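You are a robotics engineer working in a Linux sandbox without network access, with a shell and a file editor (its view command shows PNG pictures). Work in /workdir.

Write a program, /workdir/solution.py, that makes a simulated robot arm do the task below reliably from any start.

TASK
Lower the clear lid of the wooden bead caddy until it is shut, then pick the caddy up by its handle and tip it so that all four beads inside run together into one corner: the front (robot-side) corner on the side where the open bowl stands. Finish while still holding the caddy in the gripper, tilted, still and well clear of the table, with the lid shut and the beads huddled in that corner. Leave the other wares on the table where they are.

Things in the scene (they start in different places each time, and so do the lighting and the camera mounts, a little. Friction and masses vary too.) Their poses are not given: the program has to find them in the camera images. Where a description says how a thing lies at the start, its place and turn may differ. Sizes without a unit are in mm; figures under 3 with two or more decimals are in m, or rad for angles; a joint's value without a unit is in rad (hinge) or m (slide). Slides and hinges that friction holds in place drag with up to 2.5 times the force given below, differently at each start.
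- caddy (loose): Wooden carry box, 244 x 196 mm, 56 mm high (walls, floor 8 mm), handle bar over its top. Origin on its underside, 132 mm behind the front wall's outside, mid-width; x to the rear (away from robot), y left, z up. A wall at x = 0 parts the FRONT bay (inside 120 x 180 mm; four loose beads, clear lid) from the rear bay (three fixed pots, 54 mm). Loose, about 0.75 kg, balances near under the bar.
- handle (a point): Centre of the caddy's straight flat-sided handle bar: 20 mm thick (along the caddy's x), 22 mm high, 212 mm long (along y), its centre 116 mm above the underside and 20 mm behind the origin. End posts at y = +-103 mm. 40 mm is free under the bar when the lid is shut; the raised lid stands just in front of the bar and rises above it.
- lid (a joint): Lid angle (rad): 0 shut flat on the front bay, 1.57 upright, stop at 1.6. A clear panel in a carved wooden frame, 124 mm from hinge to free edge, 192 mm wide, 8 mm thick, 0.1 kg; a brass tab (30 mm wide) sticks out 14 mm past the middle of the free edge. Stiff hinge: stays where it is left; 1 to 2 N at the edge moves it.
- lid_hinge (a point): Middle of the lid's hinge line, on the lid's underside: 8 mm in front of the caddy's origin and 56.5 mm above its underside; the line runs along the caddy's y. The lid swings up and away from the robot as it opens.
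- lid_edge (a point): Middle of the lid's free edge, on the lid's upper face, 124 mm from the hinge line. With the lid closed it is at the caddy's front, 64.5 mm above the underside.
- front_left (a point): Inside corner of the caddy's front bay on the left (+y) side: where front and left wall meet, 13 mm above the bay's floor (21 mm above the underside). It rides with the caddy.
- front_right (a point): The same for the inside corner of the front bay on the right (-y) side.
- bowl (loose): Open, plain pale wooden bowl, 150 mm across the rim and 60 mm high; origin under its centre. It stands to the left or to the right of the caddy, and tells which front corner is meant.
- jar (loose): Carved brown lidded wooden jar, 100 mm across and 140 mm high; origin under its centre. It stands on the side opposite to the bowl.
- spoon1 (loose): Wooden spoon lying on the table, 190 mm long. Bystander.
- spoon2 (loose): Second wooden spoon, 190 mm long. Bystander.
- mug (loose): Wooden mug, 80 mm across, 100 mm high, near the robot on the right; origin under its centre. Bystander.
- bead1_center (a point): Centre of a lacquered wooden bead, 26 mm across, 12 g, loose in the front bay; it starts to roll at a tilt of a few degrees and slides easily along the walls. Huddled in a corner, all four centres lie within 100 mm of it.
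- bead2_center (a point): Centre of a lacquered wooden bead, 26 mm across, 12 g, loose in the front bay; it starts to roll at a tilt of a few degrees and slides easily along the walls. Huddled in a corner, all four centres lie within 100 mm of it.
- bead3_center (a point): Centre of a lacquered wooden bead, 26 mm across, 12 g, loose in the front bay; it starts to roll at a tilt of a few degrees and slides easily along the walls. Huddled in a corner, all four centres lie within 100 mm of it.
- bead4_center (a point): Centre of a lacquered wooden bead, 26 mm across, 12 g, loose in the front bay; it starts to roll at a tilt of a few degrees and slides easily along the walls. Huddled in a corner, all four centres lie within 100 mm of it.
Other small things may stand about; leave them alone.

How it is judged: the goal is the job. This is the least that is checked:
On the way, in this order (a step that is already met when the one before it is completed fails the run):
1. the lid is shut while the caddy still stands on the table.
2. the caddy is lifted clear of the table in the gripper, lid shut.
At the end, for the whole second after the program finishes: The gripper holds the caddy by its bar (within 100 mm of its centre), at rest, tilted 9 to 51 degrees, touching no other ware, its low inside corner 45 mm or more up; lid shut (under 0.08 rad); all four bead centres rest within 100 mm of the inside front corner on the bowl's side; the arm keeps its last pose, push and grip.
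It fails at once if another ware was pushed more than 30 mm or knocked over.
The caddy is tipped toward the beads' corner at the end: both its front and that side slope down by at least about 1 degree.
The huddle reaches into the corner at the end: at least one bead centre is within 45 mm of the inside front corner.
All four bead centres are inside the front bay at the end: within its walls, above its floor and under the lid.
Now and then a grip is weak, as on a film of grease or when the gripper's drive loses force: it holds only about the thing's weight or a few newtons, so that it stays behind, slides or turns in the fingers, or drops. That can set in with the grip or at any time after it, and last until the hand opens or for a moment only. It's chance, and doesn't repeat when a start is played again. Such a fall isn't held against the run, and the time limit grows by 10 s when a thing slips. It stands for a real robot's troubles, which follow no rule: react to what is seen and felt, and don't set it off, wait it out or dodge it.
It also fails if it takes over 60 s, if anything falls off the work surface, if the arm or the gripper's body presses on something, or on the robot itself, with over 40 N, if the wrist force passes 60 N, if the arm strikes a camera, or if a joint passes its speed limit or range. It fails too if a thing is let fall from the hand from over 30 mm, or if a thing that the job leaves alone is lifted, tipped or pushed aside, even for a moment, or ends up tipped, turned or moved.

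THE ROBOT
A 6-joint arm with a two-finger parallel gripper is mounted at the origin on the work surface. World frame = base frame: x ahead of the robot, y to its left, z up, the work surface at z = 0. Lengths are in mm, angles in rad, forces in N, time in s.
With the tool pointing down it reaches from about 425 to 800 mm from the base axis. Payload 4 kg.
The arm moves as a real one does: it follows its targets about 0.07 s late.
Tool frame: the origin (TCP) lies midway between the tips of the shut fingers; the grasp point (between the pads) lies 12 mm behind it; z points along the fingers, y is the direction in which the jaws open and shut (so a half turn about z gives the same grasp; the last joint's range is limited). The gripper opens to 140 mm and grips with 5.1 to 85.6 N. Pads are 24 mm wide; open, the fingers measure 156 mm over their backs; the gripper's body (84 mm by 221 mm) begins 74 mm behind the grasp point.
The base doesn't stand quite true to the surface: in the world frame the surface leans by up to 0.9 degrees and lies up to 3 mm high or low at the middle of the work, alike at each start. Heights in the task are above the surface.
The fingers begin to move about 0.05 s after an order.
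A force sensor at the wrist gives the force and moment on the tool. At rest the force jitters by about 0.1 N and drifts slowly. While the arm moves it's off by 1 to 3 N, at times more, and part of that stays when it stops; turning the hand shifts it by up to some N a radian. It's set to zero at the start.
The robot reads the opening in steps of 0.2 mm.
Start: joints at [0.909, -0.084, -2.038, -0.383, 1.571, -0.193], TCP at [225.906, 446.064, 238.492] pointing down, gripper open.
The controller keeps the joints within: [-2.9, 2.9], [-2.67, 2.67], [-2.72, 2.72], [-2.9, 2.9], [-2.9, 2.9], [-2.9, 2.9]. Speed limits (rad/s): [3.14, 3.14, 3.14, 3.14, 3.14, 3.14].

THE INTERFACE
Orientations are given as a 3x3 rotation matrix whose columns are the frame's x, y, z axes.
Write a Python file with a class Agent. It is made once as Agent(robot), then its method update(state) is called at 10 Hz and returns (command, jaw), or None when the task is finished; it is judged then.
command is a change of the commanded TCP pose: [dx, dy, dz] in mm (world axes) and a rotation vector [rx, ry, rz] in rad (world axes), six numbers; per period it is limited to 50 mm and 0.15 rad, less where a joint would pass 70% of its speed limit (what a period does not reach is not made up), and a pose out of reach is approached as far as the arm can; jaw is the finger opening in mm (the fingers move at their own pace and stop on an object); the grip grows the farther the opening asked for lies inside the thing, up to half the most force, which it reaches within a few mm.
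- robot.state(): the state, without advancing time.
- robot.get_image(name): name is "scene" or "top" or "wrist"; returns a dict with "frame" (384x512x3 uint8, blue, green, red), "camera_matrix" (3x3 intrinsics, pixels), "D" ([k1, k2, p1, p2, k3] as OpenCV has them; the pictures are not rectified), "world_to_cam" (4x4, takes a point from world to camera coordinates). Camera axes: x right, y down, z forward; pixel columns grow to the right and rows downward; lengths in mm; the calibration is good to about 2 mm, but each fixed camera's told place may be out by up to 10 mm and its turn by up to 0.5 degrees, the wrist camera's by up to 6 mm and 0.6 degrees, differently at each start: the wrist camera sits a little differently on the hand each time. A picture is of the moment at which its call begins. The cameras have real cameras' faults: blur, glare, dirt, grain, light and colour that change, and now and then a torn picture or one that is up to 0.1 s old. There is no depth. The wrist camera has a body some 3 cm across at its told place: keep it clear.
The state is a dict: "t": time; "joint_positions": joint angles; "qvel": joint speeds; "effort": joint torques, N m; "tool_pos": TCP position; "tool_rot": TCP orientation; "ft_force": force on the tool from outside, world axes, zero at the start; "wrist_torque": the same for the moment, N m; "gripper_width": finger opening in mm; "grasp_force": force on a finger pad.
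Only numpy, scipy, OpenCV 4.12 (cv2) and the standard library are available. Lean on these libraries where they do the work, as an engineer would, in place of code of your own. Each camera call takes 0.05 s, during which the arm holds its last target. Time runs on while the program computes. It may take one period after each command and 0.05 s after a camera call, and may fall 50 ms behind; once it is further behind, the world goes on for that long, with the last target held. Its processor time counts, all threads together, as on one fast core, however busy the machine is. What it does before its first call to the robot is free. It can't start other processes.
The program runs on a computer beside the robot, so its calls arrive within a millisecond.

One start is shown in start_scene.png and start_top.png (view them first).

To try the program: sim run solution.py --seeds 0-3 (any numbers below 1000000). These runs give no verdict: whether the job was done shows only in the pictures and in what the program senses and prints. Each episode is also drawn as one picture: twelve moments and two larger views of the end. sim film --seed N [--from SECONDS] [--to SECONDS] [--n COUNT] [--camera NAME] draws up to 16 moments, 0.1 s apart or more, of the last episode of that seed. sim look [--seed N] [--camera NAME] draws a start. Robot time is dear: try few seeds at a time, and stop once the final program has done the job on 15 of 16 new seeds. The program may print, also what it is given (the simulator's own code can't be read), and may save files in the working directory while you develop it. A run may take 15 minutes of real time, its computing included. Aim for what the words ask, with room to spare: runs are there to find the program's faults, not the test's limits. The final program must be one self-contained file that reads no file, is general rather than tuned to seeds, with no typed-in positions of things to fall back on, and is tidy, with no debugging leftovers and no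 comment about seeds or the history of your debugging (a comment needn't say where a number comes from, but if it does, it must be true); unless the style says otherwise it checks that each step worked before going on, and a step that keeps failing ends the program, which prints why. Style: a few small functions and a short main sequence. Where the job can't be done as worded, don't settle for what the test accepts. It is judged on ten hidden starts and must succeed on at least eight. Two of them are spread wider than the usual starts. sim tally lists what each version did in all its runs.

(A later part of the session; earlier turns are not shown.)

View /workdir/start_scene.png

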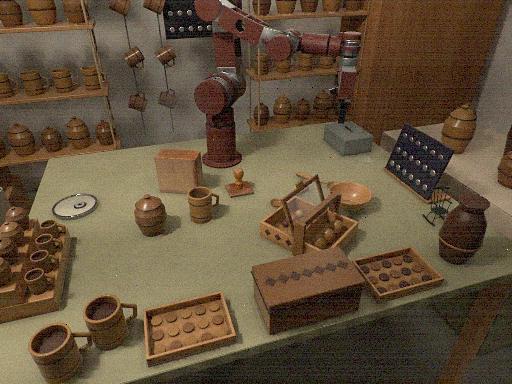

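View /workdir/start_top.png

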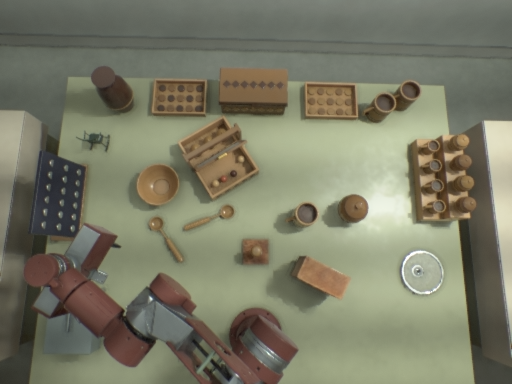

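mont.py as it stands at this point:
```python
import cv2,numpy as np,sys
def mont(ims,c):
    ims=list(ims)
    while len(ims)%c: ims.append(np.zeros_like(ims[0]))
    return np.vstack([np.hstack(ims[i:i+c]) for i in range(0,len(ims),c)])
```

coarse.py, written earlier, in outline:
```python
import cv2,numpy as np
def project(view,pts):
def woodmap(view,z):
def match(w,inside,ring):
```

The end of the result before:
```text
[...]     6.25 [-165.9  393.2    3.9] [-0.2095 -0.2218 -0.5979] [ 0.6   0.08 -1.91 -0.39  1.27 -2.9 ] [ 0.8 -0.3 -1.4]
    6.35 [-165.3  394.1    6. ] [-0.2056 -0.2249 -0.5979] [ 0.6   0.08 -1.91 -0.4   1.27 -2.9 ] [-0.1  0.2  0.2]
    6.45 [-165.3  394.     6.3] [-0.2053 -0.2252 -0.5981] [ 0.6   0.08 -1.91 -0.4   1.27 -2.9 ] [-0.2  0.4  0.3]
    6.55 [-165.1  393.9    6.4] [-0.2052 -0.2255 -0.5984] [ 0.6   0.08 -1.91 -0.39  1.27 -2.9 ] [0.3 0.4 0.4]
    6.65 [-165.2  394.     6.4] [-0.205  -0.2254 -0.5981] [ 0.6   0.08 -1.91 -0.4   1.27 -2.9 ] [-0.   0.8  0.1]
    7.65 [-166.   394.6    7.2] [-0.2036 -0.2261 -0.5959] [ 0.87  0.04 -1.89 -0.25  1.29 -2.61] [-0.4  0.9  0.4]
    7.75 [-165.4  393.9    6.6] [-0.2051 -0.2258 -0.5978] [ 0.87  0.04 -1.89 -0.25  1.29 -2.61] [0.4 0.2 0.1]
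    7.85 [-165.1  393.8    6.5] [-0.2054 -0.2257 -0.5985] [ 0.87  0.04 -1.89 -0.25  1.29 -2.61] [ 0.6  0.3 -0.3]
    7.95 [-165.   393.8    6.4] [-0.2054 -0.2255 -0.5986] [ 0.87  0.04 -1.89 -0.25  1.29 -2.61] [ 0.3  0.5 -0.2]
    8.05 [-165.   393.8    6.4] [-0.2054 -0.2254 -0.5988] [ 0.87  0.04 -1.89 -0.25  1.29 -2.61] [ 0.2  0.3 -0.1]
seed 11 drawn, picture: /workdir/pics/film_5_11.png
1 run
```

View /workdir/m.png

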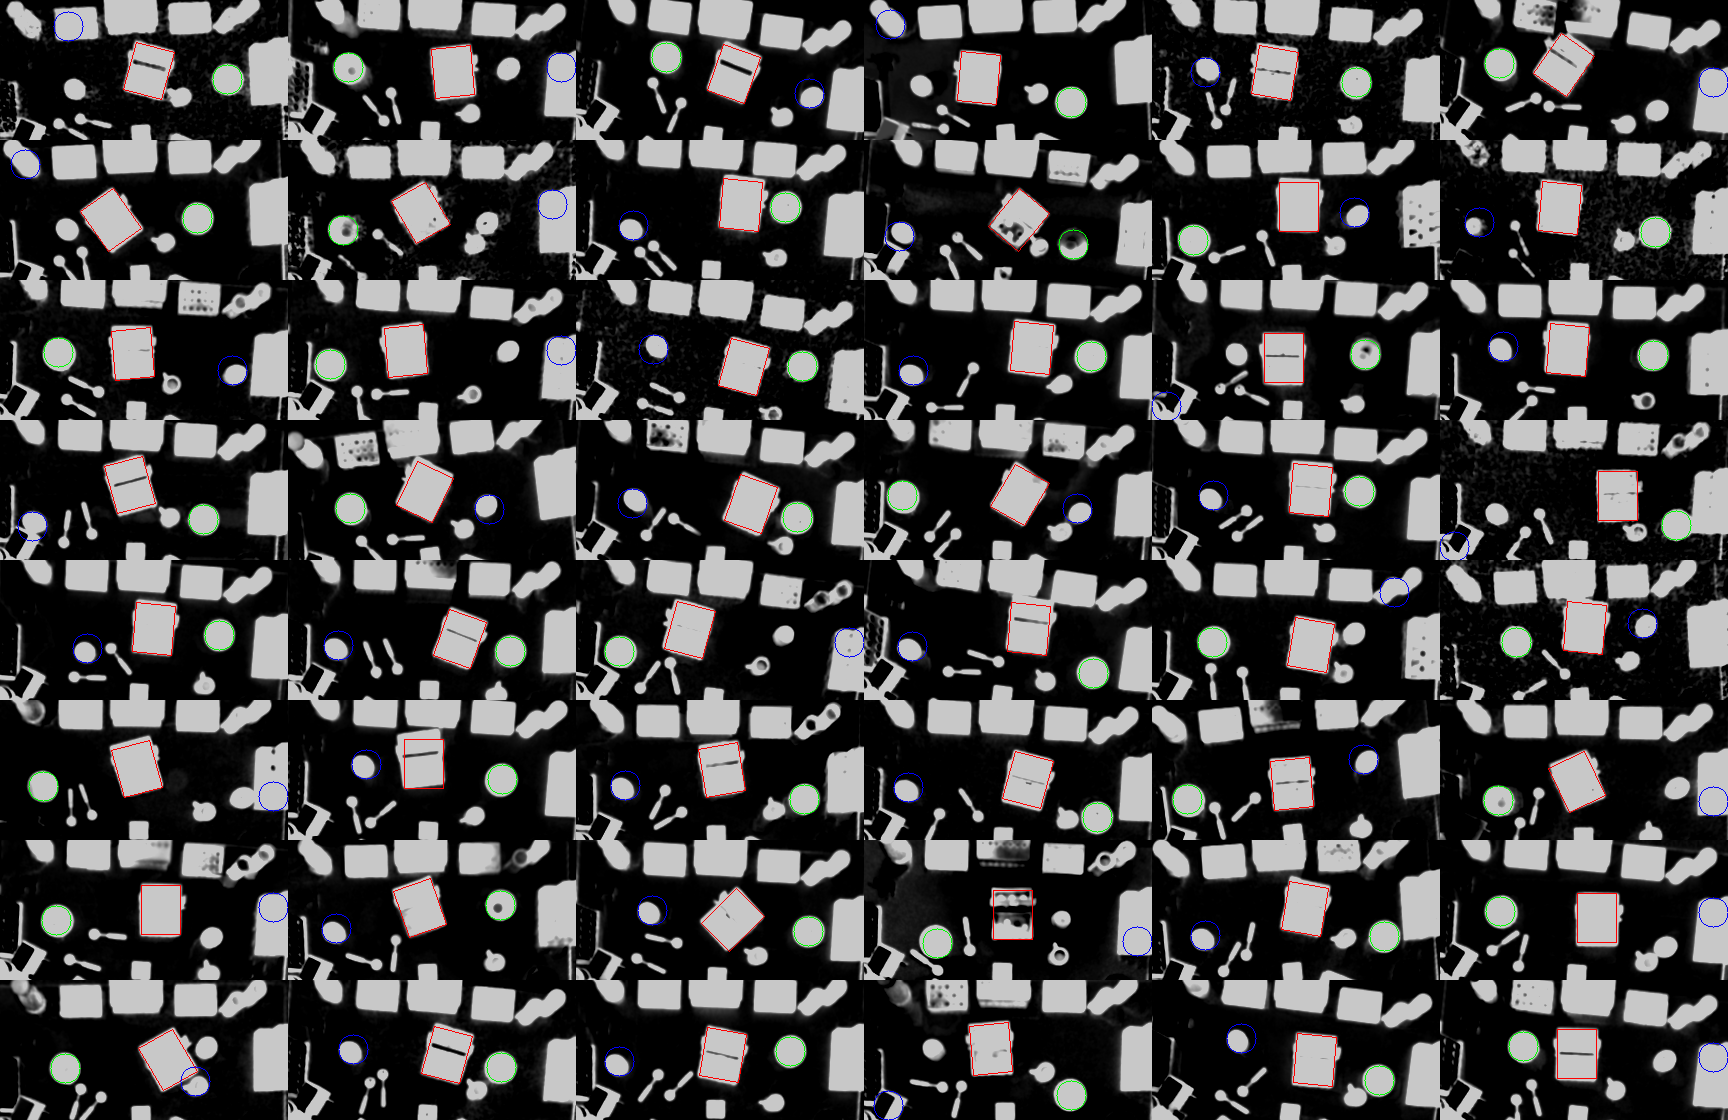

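```bash
cd /workdir; python3 -c "
from mont import *
import pickle,glob
ims=[]
for f in sorted(glob.glob('data/hov*'))[:2]:
    v=pickle.load(open(f,'rb'))['views']
    ims+=[cv2.resize(v[i]['frame'],None,fx=1.5,fy=1.5,interpolation=cv2.INTER_CUBIC) for i in(4,7,9)]
    print([v[i]['st']['gripper_width'] for i in (4,7,9)])
cv2.imwrite('m.png',mont(ims,3))
ims=[]
for f in sorted(glob.glob('data/hov*'))[:2]:
    v=pickle.load(open(f,'rb'))['views']
    ims+=[cv2.resize(v[8]['frame'][20:300,150:400],None,fx=3.5,fy=3.5,interpolation=cv2.INTER_CUBIC)]
cv2.imwrite('m2.png',mont(ims,2))
"
```

View /workdir/m.png

View /workdir/m2.png

```text
[139.99200000000002, 0.456, 0.456]
[139.99200000000002, 0.456, 0.456]
```

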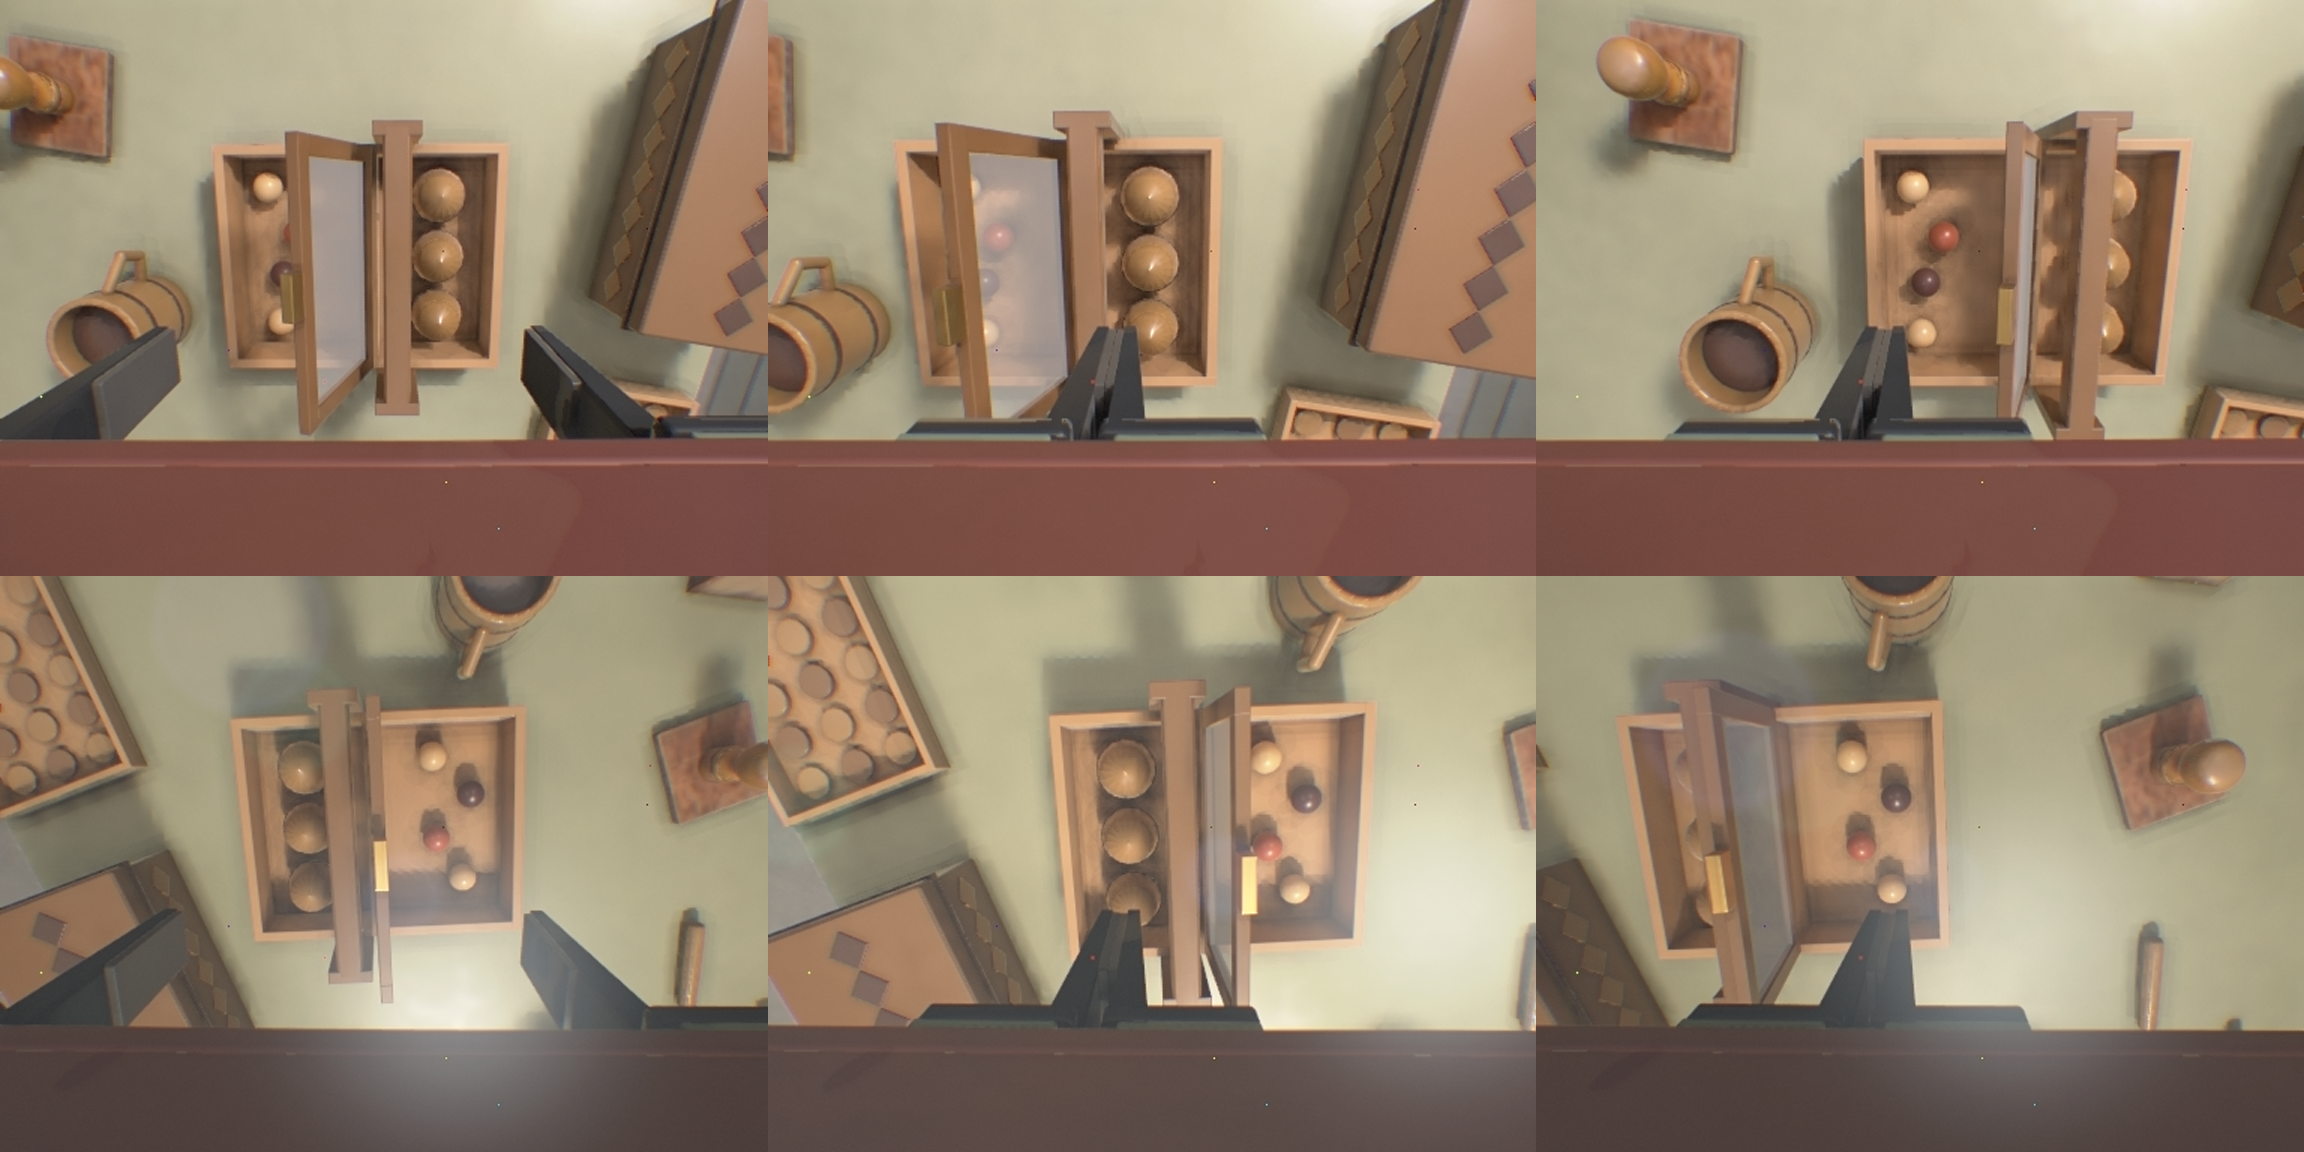

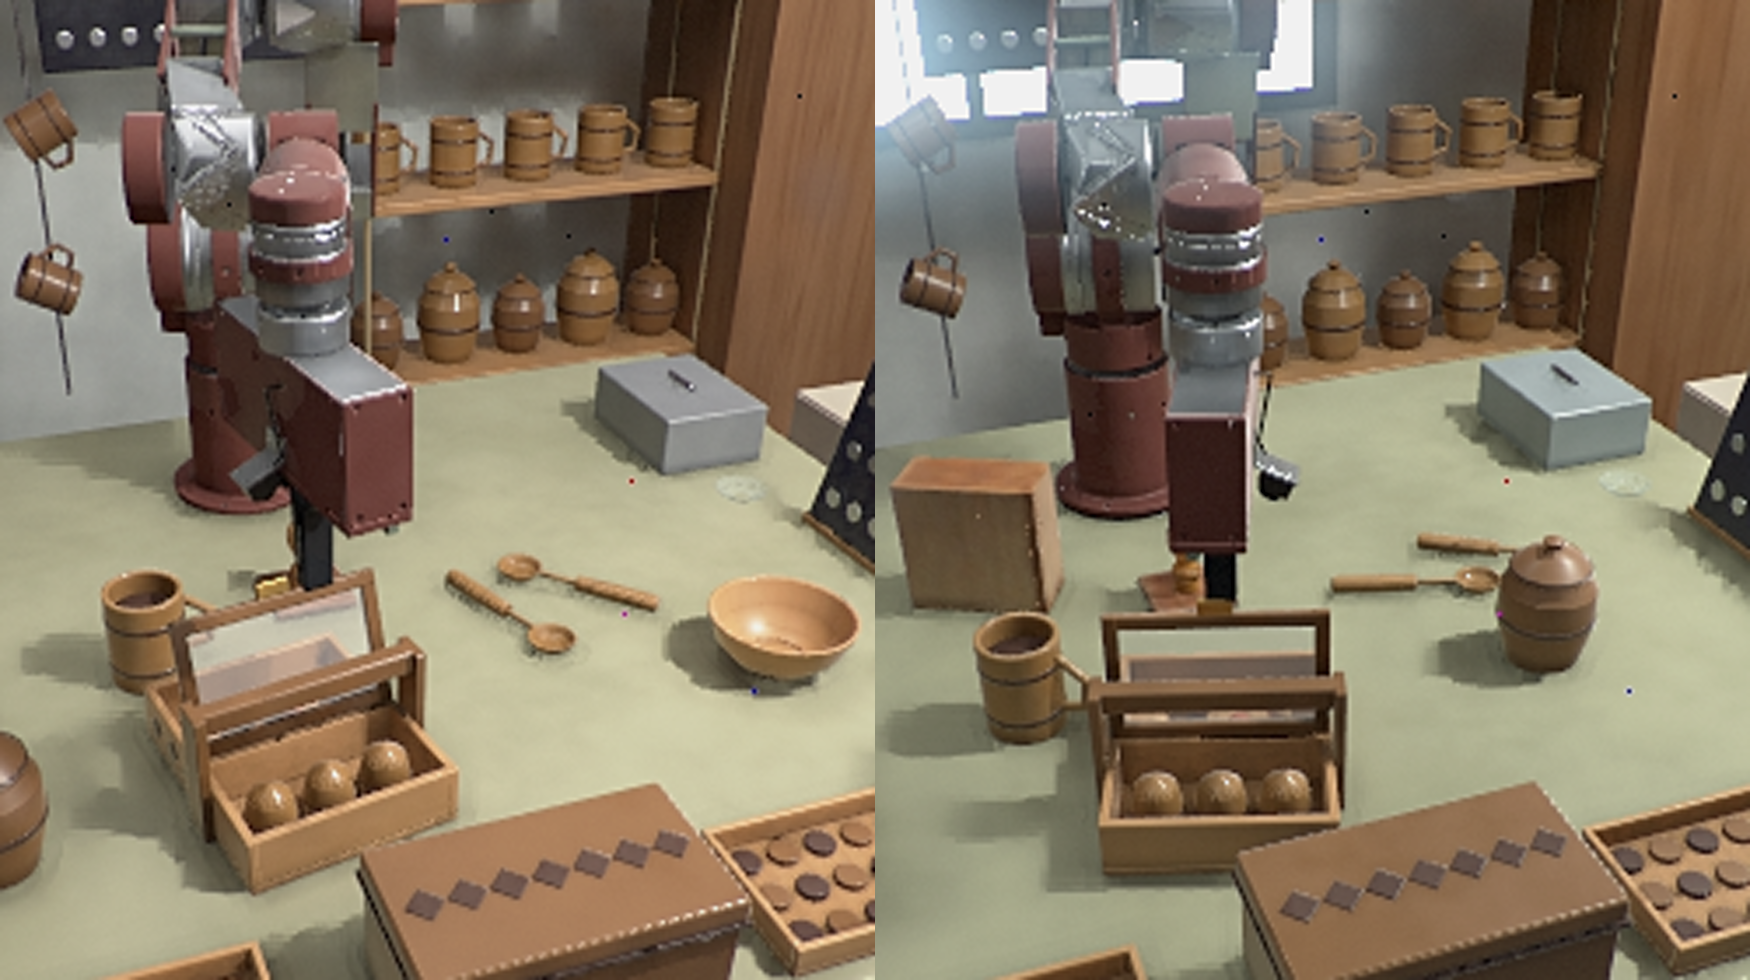

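```bash
cd /workdir; cat > fit.py <<'E'
import cv2,numpy as np,itertools
from scipy.spatial.transform import Rotation as Rot
from scipy.optimize import minimize
from coarse import project
HINGE=np.array([-8,0,56.5])
def frame(p,R):
    T=np.eye(4);T[:3,:3]=R;T[:3,3]=p;return T
def apply(T,p): return p@T[:3,:3].T+T[:3,3]
def shift(d): return frame(d[:3],Rot.from_rotvec(d[3:6]).as_matrix())
def lid_frame(a): return shift(np.r_[HINGE,0,a,0])
def outline(x0,x1,y,z,step=8):
    c=np.array([[x0,-y,z],[x1,-y,z],[x1,y,z],[x0,y,z]],float); out=[]
    for a,b in zip(c,np.roll(c,-1,0)):
        n=np.linalg.norm(b-a); k=max(1,int(n/step))
        p=a+(b-a)*((np.arange(k)+.5)/k)[:,None]; out.append(np.stack([p,p+(b-a)/n],1))
    return np.concatenate(out)
BODY=np.concatenate([outline(-132,112,98,56),outline(-124,104,90,56),outline(10,30,106,127)])
LID=np.concatenate([outline(-124,0,96,8),outline(-112,-12,84,8),outline(-138,-124,15,8,4)])
def hidden(eye,pts,T,lo,hi):
    inv=np.linalg.inv(T); e=apply(inv,eye); d=apply(inv,pts)-e+1e-9
    a,b=(np.array(lo)-e)/d,(np.array(hi)-e)/d
    near,far=np.minimum(a,b).max(-1),np.maximum(a,b).min(-1)
    return (near<far)&(near<.99)&(far>0)
def edges(view,pose,lid,part):
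    pts=np.concatenate([apply(pose,BODY),apply(pose@lid_frame(lid),LID)])
    return pts
def visible(view,pose,lid):
    pts=edges(view,pose,lid,0)[:,0]; eye=np.linalg.inv(view['world_to_cam'])[:3,3]
    st=view['st']; tool=frame(st['tool_pos'],st['tool_rot']); w=st['gripper_width']/2
    boxes=[(pose,(10,-106,105),(30,106,127)),(pose,(2,98,0),(38,108,127)),(pose,(2,-108,0),(38,-98,127)),(pose@lid_frame(lid),(-124,-96,0),(0,96,8)),
      (tool,(-44,-112,-170),(44,112,-82)),(tool,(-14,w-2,-90),(14,w+16,2)),(tool,(-14,-w-16,-90),(14,-w+2,2))]
    return ~np.any([hidden(eye,pts,*b) for b in boxes],0)
def tensor(view,sigma):
    L=np.log(cv2.GaussianBlur(view['frame'].astype('f4'),(0,0),sigma)+10)
    L=cv2.transform(L,np.float32([[.3,.4,.3],[0,-2,2],[-.7,.7,0]]))
    gx,gy=cv2.Sobel(L,-1,1,0),cv2.Sobel(L,-1,0,1)
    J=np.dstack([(gx*gx).sum(2),(gx*gy).sum(2),(gy*gy).sum(2)])
    E=J[...,0]+J[...,2]
    return J/(E+np.percentile(E,85))[...,None]
def response(view,J,pts):
    uv=project(view,pts).astype('f4'); t=uv[...,1,:]-uv[...,0,:]; t/=np.linalg.norm(t,axis=-1,keepdims=True)+1e-9
    m=uv[...,0,:]; j=cv2.remap(J,np.ascontiguousarray(m.reshape(-1,m.shape[-2],2)),None,cv2.INTER_LINEAR).reshape(*m.shape[:-1],3)
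    return (j[...,0]-j[...,2])*(t[...,1]**2-t[...,0]**2)-4*j[...,1]*t[...,0]*t[...,1]
def draw(view,pose,lid,k=3):
    im=cv2.resize(view['frame'],None,fx=k,fy=k,interpolation=cv2.INTER_CUBIC)
    vis=visible(view,pose,lid)
    for p,v in zip(project(view,edges(view,pose,lid,0)[:,0]),vis):
        if v: cv2.circle(im,tuple(np.round((p+.5)*k-.5).astype(int).tolist()),1,(255,255,0),-1)
    return im
def fit(view,pose):
    J=tensor(view,2.0)
    vis=visible(view,pose,1.4)[:len(BODY)]
    g=np.arange(-24,25,3.); off=np.array([[a,b,0] for a in g for b in g])
    best=(-9,)
    for a in np.radians(np.arange(-10,11,2)):
        P=pose@shift([0,0,0,0,0,a])
        sc=response(view,J,apply(P,BODY[vis])[None]+off[:,None,None]).mean(1)
        if sc.max()>best[0]: best=(sc.max(),frame(off[sc.argmax()],np.eye(3))@P)
    pose=best[1]; J=tensor(view,1.2)
    def score(P,lid,vis): return response(view,J,edges(view,P,lid,0)[vis]).sum()
    def refine(pose,lid,free):
        vis=visible(view,pose,lid); unit=np.array([3,3,5,.02,.02,.02,.03])
        def ex(u):
            d=np.zeros(7); d[free]=u; d*=unit; return pose@shift(d),lid+d[6]
        r=minimize(lambda u:-score(*ex(u),vis),np.zeros(len(free)),method='Nelder-Mead',options=dict(initial_simplex=np.vstack([np.zeros(len(free)),np.eye(len(free))]),xatol=.05,fatol=.2))
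        return *ex(r.x),-r.fun/vis.sum()
    A=np.arange(0,1.65,.02)
    sc=np.array([score(pose,a,visible(view,pose,a)) for a in A]); lid=A[sc.argmax()]
    print(np.round(sc).astype(int))
    return refine(pose,lid,[0,1,2,5,6])
if __name__=='__main__':
    import pickle,glob,time
    from mont import mont
    np.set_printoptions(suppress=True,precision=3,linewidth=200)
    ims=[]
    for f in sorted(glob.glob('data/hov*'))[:2]:
        d=pickle.load(open(f,'rb')); x,y,yaw=d['coarse']
        for i in(4,7,9):
            v=d['views'][i]; t=time.time()
            P,lid,q=fit(v,shift([x,y,0,0,0,yaw])@shift([10,0,0,0,0,0]))
            print(d['coarse'],P[:3,3],Rot.from_matrix(P[:3,:3]).as_rotvec(),lid,q,time.time()-t)
            ims.append(draw(v,P,lid)[150:900,(150 if i!=9 else 100 if d['side']<0 else 500):][:,:950])
    cv2.imwrite('m.png',mont(ims,3))
E
python3 fit.py
```

View /workdir/m.png

```text
[ 88  89  89  88  85  82  80  78  76  75  74  73  72  72  71  71  71  71  71  73  74  75  76  77  79  80  80  80  80  81  81  80  77  72  69  80  85  89  87  83  84  94  96  96  96 102 104 101 100
 100 100 105 105 105 104 105 112 109 110 114 121 114 126 126 119 126 115 112 111 109 108 106 104 103 102 101  98 108 116 102 115  87  89]
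(np.float64(580.0), np.float64(-95.0), np.float64(0.17453292519943295)) [586.095 -92.243   3.012] [0.    0.    0.175] 1.2592413233263071 0.6304809012913812 0.43807268142700195
[95 93 88 83 80 78 76 75 75 74 76 77 78 78 78 78 78 78 77 77 77 77 77 77 78 79 79 80 80 80 80 80 79 77 77 79 80 82 86 90 93 94 94 96 98 96 90 88 78 83 86 82 82 92 92 92 94 96 96 97 91 93 98 92 83 82
 87 77 74 74 74 73 74 73 74 73 73 73 63 64 66 67 68]
(np.float64(580.0), np.float64(-95.0), np.float64(0.17453292519943295)) [587.225 -91.803   4.119] [0.    0.    0.175] 1.2475736007030165 0.6400233144345491 0.46390342712402344
[ 92  93  94  95  96  97  98  98  98  98  97  95  91  99  96  94  92  92  93  95  96  95  95  96 100  99  98  96  90  88  87  86  84  83  83  83  83  85  82  80  80  81  80  81  82  83  82  86  88
  90  92  92  91  92  92  92  92  91  94  98 100  93 106 111  96 106 112  81  78  75  74  73  71  73  73  80  70  62  62  62  61  63  65]
(np.float64(580.0), np.float64(-95.0), np.float64(0.17453292519943295)) [586.711 -91.193   2.714] [0.    0.    0.177] 1.3118586302193673 0.554319539201369 0.4050295352935791
[ 75  74  73  71  69  68  67  66  65  65  65  65  65  66  66  67  68  70  71  72  74  74  75  76  77  79  78  75  70  81  87  97 103 103  99  92 104 103 102  99 104 110 107 101  97  94  94  95  96
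  96  95  97  96  95  99 100  99  97  96  95  94  98 100 101 103 103 102 101  99  99  96  95 102 117 107 109 142  96  87  87  89  88  83]
(np.float64(605.0), np.float64(-50.0), np.float64(-0.3490658503988659)) [604.62  -48.193   1.705] [ 0.    0.   -0.31] 1.5297912099497206 0.6241977155701188 0.4368157386779785
[ 70  66  63  60  57  55  53  52  52  53  53  54  55  55  56  57  57  58  59  59  59  59  59  59  59  58  58  58  58  60  62  65  68  71  71  71  68  67  69  71  71  67  63  67  81  82  77  74  85
  85  85  83  84  87  85  83  82  82  82  81  82  84  84  86  85  88  88  84  84  82  85  86  94  94  93  99 109 116 109 104 100  93 107]
(np.float64(605.0), np.float64(-50.0), np.float64(-0.3490658503988659)) [604.039 -49.533   0.676] [ 0.    0.   -0.31] 1.5306251928669545 0.6115293149594907 0.39582324028015137
[118 119 119 120 119 128 123 119 113 107 102 100 103 107 111 111 108 103  94  97 116 116 111 106  99 100 103 100  94  99  97  95  96  96  94  93  94  99 100  97 101 100  95  96  96 100 100 101 103
 101 101 100 100  99  99  97  96 101 105  94  88 101 106  93  91  88  88  88  87  88  93  98  89  99  83  82  83  79  81  84  80  78  78]
(np.float64(605.0), np.float64(-50.0), np.float64(-0.3490658503988659)) [603.842 -50.178   0.578] [ 0.     0.    -0.306] 0.12255672607852292 0.6344573264898256 0.41449499130249023
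```

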